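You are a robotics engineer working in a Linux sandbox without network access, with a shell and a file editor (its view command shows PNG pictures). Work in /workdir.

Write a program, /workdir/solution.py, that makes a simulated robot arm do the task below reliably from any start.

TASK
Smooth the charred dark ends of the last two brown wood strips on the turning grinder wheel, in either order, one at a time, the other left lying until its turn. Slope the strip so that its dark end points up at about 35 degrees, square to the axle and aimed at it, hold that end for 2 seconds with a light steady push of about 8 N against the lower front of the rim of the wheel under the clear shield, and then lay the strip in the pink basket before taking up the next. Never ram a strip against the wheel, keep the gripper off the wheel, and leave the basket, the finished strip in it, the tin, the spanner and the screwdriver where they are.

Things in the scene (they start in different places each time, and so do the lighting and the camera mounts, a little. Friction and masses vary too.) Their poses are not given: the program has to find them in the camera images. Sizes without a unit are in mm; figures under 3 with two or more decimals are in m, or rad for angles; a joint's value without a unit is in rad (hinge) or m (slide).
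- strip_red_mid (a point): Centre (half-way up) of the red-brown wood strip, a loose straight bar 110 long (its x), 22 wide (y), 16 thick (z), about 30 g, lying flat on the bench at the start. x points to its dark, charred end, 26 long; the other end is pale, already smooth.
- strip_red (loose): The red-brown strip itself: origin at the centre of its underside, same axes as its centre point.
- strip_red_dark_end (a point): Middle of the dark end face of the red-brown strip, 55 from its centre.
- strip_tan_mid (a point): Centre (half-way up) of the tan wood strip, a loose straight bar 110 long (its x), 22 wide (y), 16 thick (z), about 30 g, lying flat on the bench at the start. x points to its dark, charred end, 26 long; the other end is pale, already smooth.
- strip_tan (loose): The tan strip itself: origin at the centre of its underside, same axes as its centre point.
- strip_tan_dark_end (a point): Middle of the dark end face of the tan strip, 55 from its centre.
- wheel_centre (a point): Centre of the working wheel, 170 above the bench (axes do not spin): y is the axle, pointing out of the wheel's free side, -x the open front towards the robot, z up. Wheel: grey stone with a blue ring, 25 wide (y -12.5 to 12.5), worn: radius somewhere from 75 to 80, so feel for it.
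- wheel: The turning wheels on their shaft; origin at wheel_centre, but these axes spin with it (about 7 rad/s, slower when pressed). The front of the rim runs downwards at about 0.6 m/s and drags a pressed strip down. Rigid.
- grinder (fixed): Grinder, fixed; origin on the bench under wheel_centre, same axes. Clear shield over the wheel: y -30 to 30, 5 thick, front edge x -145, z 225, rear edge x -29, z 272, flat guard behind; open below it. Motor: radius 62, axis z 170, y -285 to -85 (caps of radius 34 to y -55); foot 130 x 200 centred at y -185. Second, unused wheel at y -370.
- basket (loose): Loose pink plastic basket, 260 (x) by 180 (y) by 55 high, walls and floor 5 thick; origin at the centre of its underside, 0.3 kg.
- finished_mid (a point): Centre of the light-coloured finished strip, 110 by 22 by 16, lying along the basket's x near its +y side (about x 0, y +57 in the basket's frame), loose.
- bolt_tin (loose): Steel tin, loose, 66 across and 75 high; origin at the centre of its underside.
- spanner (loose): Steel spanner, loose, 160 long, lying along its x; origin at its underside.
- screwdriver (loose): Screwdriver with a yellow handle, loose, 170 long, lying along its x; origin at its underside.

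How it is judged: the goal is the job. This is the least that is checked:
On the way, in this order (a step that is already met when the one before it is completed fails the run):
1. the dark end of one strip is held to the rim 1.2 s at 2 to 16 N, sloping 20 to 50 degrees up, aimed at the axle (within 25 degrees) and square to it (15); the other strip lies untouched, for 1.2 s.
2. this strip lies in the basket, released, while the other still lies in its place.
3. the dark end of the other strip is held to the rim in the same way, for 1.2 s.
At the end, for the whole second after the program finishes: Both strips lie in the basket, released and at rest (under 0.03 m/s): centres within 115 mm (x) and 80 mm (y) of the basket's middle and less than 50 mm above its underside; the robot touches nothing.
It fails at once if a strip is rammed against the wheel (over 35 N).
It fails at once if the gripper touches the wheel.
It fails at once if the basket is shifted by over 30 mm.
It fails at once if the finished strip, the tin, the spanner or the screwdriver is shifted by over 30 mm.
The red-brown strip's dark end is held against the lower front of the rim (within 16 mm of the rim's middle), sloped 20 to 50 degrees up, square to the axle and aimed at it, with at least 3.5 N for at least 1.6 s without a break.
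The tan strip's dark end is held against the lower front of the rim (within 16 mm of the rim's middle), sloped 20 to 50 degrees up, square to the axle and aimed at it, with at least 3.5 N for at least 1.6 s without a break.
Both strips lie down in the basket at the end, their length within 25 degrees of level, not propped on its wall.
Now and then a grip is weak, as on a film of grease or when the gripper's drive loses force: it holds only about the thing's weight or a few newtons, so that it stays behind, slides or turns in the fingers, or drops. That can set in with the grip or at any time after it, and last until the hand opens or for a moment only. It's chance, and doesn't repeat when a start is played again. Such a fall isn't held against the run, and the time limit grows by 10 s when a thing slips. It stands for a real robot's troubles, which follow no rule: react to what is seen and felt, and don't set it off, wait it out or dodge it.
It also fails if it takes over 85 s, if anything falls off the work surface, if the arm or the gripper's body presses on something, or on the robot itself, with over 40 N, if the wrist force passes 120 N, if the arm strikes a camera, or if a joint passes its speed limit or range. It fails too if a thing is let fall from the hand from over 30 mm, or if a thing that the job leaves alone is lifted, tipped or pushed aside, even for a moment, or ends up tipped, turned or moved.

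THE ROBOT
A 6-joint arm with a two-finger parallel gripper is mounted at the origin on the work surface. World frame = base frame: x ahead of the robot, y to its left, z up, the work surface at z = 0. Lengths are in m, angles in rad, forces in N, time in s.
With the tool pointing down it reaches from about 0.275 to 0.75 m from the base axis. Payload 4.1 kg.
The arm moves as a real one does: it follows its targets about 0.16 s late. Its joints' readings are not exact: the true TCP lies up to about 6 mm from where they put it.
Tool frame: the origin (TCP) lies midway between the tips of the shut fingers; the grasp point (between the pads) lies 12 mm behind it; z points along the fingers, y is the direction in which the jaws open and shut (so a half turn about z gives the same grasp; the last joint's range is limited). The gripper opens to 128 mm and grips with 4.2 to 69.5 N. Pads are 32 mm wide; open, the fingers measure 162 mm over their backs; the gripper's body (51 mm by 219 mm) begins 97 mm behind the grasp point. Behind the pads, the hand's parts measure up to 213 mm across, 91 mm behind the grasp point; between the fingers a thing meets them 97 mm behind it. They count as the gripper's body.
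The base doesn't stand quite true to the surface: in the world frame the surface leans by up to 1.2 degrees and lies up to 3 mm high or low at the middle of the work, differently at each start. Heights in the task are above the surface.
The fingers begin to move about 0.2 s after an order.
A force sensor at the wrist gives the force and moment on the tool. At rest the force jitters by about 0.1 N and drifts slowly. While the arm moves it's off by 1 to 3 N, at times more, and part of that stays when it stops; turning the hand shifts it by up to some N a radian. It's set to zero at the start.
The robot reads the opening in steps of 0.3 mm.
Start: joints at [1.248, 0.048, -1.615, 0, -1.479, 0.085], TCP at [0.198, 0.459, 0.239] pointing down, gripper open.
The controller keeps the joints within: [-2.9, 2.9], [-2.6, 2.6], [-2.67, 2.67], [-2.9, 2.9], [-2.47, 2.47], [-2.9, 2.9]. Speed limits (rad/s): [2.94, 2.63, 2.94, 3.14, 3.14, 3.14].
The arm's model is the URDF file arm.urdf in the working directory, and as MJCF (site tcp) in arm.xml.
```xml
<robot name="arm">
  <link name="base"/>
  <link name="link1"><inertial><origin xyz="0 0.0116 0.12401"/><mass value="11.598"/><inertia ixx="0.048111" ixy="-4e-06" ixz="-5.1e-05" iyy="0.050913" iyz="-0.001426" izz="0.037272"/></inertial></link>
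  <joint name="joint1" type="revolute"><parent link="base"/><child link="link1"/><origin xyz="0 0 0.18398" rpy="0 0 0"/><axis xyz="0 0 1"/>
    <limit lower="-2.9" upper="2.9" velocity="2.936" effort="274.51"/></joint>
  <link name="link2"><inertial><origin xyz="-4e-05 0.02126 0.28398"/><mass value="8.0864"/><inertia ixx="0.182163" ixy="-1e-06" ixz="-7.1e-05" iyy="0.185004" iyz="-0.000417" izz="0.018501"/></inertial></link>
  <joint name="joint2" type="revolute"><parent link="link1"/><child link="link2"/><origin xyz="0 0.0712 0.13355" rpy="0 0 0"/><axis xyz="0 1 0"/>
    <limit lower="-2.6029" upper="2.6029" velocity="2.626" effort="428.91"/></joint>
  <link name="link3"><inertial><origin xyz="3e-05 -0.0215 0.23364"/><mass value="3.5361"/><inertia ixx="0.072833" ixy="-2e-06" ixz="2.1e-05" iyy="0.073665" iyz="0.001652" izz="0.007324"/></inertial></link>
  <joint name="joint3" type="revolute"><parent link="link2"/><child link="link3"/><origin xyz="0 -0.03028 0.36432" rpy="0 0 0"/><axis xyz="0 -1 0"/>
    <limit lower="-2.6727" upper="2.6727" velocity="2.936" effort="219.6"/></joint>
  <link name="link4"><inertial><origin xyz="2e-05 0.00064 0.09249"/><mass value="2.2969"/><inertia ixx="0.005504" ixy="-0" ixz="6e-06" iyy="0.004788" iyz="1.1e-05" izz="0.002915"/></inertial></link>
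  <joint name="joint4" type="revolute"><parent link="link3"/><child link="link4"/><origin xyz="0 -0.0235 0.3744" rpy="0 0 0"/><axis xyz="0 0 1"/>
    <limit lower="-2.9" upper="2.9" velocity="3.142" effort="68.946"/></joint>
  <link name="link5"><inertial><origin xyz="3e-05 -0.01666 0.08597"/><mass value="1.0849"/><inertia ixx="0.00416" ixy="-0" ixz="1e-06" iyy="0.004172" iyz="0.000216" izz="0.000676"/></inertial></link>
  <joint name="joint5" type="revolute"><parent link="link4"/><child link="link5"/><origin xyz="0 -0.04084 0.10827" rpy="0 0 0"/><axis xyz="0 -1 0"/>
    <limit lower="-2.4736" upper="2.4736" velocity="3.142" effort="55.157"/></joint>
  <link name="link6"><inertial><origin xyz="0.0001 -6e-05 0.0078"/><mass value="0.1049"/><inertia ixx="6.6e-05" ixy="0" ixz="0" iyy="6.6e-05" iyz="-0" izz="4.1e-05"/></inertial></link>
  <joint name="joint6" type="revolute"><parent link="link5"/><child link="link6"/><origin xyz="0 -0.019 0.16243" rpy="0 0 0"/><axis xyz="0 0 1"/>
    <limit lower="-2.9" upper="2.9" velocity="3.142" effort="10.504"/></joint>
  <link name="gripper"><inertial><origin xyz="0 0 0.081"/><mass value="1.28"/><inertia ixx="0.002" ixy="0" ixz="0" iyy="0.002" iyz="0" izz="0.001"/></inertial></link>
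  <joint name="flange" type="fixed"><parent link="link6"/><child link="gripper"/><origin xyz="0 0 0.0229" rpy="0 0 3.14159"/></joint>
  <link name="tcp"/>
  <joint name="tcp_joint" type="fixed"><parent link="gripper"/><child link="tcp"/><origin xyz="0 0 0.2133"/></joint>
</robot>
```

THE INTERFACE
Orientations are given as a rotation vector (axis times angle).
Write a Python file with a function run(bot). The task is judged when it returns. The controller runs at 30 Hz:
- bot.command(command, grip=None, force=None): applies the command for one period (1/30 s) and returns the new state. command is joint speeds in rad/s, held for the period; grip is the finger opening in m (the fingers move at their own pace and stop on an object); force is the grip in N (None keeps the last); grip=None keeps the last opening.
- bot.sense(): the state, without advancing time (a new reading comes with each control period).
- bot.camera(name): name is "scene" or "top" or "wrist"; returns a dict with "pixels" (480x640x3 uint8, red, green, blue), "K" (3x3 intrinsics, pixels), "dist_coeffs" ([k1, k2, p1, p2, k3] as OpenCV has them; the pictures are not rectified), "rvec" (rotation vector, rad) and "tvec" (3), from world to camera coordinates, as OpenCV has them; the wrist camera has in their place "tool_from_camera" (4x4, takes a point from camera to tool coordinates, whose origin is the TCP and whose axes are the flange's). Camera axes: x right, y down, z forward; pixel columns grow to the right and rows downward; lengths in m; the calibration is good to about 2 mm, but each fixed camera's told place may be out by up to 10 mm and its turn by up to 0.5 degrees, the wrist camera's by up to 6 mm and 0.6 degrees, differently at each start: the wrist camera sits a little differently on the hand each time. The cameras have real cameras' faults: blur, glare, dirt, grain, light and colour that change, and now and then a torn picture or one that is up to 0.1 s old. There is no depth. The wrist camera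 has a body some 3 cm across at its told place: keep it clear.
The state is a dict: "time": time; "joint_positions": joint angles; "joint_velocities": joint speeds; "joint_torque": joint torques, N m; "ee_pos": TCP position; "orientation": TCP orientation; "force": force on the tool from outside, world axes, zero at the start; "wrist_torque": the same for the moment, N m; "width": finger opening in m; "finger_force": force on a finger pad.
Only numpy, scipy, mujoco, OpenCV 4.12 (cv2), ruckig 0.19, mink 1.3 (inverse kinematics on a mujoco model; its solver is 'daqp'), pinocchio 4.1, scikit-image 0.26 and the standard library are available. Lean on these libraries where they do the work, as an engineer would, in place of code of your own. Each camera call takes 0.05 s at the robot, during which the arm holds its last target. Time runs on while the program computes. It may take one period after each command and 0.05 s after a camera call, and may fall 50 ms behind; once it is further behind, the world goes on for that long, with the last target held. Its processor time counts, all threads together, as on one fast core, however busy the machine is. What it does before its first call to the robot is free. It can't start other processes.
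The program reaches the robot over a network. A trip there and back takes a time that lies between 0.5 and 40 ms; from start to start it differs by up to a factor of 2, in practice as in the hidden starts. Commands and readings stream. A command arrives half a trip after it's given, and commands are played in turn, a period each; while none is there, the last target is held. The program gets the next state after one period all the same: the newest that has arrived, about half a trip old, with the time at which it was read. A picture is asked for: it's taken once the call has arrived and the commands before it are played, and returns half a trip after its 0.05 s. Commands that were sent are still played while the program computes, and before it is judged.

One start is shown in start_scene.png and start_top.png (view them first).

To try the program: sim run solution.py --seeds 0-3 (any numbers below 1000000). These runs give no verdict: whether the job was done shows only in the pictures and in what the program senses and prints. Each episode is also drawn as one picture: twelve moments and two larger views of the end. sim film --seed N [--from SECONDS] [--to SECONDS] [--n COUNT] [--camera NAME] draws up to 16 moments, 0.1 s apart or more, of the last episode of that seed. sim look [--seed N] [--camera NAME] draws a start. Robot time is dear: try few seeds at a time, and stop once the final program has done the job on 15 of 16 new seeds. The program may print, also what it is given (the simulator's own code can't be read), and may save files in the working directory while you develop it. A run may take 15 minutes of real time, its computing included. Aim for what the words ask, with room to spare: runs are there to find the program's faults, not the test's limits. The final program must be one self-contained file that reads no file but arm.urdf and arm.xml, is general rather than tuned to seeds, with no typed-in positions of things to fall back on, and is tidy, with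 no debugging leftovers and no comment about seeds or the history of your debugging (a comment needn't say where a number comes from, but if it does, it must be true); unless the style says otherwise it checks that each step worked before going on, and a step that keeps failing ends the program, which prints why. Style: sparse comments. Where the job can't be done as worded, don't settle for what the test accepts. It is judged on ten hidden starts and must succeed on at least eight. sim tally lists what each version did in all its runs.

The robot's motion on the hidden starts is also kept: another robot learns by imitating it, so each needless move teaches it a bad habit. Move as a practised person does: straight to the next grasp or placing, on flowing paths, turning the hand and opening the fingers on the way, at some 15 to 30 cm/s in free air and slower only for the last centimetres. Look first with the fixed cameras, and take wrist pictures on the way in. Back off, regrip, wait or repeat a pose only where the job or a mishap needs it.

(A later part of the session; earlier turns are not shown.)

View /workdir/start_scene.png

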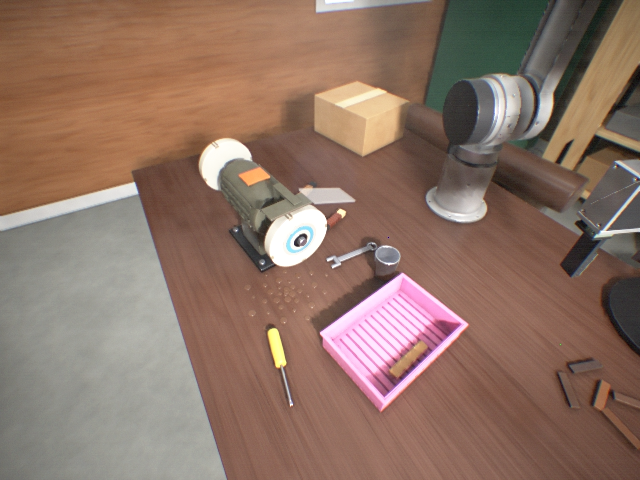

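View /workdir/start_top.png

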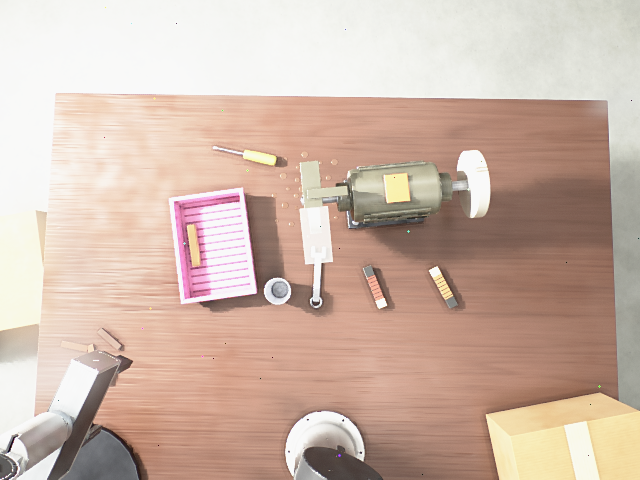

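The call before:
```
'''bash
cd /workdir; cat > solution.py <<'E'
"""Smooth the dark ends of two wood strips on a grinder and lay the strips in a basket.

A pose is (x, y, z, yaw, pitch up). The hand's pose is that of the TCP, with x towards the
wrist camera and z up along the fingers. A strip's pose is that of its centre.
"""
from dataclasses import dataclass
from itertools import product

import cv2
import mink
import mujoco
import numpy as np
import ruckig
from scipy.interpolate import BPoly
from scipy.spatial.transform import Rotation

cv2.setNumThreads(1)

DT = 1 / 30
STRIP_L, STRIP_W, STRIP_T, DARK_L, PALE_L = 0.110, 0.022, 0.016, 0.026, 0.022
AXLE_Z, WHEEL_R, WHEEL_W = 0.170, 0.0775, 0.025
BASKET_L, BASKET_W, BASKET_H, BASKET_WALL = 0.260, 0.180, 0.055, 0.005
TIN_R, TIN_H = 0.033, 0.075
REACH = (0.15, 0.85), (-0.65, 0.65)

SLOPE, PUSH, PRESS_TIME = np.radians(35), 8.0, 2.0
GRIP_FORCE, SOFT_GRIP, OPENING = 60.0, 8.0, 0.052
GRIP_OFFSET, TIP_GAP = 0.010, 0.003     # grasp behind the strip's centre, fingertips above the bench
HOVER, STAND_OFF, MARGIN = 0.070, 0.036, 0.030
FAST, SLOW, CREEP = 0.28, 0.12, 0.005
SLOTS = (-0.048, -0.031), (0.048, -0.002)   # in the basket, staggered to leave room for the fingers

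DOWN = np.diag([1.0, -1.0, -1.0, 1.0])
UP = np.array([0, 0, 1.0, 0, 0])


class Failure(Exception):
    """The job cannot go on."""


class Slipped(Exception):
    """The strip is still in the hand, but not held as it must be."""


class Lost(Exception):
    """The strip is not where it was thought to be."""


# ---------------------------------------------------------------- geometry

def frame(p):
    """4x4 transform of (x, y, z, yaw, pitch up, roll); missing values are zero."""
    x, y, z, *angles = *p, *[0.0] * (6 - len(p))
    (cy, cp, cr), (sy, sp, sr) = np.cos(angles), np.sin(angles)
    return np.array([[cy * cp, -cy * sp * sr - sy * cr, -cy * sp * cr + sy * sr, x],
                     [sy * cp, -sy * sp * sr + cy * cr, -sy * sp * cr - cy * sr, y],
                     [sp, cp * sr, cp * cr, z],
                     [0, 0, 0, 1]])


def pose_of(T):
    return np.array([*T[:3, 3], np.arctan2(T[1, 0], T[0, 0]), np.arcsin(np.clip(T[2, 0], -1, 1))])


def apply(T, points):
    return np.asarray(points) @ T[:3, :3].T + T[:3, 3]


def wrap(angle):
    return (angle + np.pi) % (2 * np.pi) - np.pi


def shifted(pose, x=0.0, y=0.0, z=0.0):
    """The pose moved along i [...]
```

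View /workdir/z1.png

```text
0 0.45 [ 0.0853 -0.0114  0.192 ] [ 0.6435  0.01   -0.     -0.0053] [0.4904 0.3194 0.     0.404 ] [0.4036 0.1228] [(-0.02, 3.141592653589793, np.float64(0.4886921905584123)), (0.01, 0, 0)]
1 0.43 [ 0.0855 -0.0167  0.193 ] [ 0.628   0.0794 -0.      0.3328] [ 0.5216  0.3086  0.     -0.0648] [0.3942 0.1283] [(0.01, 0, 0), (0.01, 0, 0)]
2 0.42 [ 0.0874 -0.0125  0.1946] [ 0.6291  0.0123 -0.      0.031 ] [0.53   0.3035 0.     0.4793] [0.4118 0.1284] [(-0.02, 0, np.float64(0.2617993877991494)), (0.01, 0, 0)]
3 0.42 [ 0.0825 -0.0128  0.1916] [0.6103 0.0023 0.     0.2037] [0.5154 0.31   0.     0.0356] [0.4093 0.1021] [(0.01, 0, 0), (0.01, 0, 0)]
4 0.4 [ 0.0811 -0.0134  0.1994] [ 0.6452  0.0335 -0.      0.0213] [ 0.5241  0.3309 -0.      0.4696] [0.4052 0.1231] [(0.01, 0, 0), (0.01, 0, 0)]
5 0.42 [ 0.0784 -0.0115  0.1969] [ 0.6421  0.0515 -0.      0.0937] [0.5403 0.3242 0.     0.0977] [0.3995 0.1268] [(0.01, 0, 0), (0.01, 0, 0)]
6 0.41 [ 0.0831 -0.0108  0.1893] [0.6327 0.0146 0.     0.1341] [ 0.5351  0.318   0.     -0.1166] [0.3945 0.1014] [(0, 0, np.float64(0.2617993877991494)), (0.01, 0, 0)]
7 0.45 [ 0.0823 -0.0148  0.1929] [ 0.6316  0.0566 -0.      0.0835] [0.5045 0.3017 0.     0.5049] [0.3959 0.1142] [(0.01, 0, 0), (0.01, 0, 0)]
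8 0.41 [ 0.0842 -0.0154  0.1927] [0.6266 0.0647 0.     0.2693] [0.4942 0.317  0.     0.0112] [0.3991 0.1076] [(0.01, 0, 0), (0.01, 0, 0)]
9 0.41 [ 0.0837 -0.0108  0.1918] [0.6582 0.0191 0.     0.2652] [0.5422 0.3311 0.     0.0479] [0.4186 0.1353] [(0.028, 0, 0), (0.01, 0, 0)]
10 0.44 [ 0.0866 -0.0164  0.1969] [ 0.652   0.0052 -0.      0.0462] [ 0.5269  0.3224  0.     -0.0631] [0.4088 0.1108] [(0.01, 0, 0), (0.01, 0, 0)]
11 0.38 [ 0.0875 -0.0119  0.1959] [0.6038 0.0316 0.     0.012 ] [ 0.4851  0.2852 -0.      0.2886] [0.3872 0.116 ] [(0.01, 0, 0), (0.01, 0, 0)]
12 0.4 [ 0.0809 -0.0139  0.1899] [0.6177 0.0736 0.     0.0604] [ 0.4979  0.3074 -0.      0.1535] [0.4103 0.1352] [(0.01, 0, 0), (0.01, 0, 0)]
13 0.4 [ 0.084  -0.0103  0.1907] [0.6554 0.0629 0.     0.0879] [0.5161 0.3278 0.     0.1845] [0.4157 0.1357] [(0.01, 0, 0), (0.01, 0, 0)]
14 0.42 [ 0.086  -0.0113  0.1926] [0.6391 0.0298 0.     0.3053] [ 0.5201  0.3082 -0.      0.0055] [0.4049 0.1247] [(0.01, 0, 0), (0.01, 0, 0)]
15 0.4 [ 0.0814 -0.0179  0.191 ] [ 0.6386  0.0561 -0.      0.0161] [0.5363 0.2848 0.     0.1044] [0.4084 0.1173] [(0.01, 0, 0), (0.01, 0, 0)]
lifted [ 0.657   0.0002  0.005   0.0462 -0.    ] 0.0 0.0046117305755615234 True [ 0.0109  0.      0.0059  0.     -0.004 ]
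via [ 0.6593  0.0038  0.0052  0.0447 -0.    ] 0.9824561403508771 0.00430750846862793 True [ 0.0106  0.      0.0052  0.     -0.0169]
s35 [ 0.6643  0.0058 -0.0066  0.0497  0.    ] 0.9215686274509803 0.003894329071044922 True [ 0.0109  0.      0.0055  0.     -0.0214]
s22 [ 0.66    0.0047  0.002   0.0447 -0.    ] 0.7368421052631579 0.003972291946411133 True [ 0.0112  0.      0.0061  0.     -0.0129]
b140 [ 0.5144  0.3224  0.0091 -0.0636 -0.    ] 0.6302083333333334 0.004726409912109375 True [ 0.0097  0.      0.0036  0.     -0.0143]
b70 [ 0.5447  0.3198  0.0034 -0.0608 -0.    ] 0.7279411764705882 0.005072116851806641 True [ 0.0099  0.      0.004   0.     -0.0176]
```

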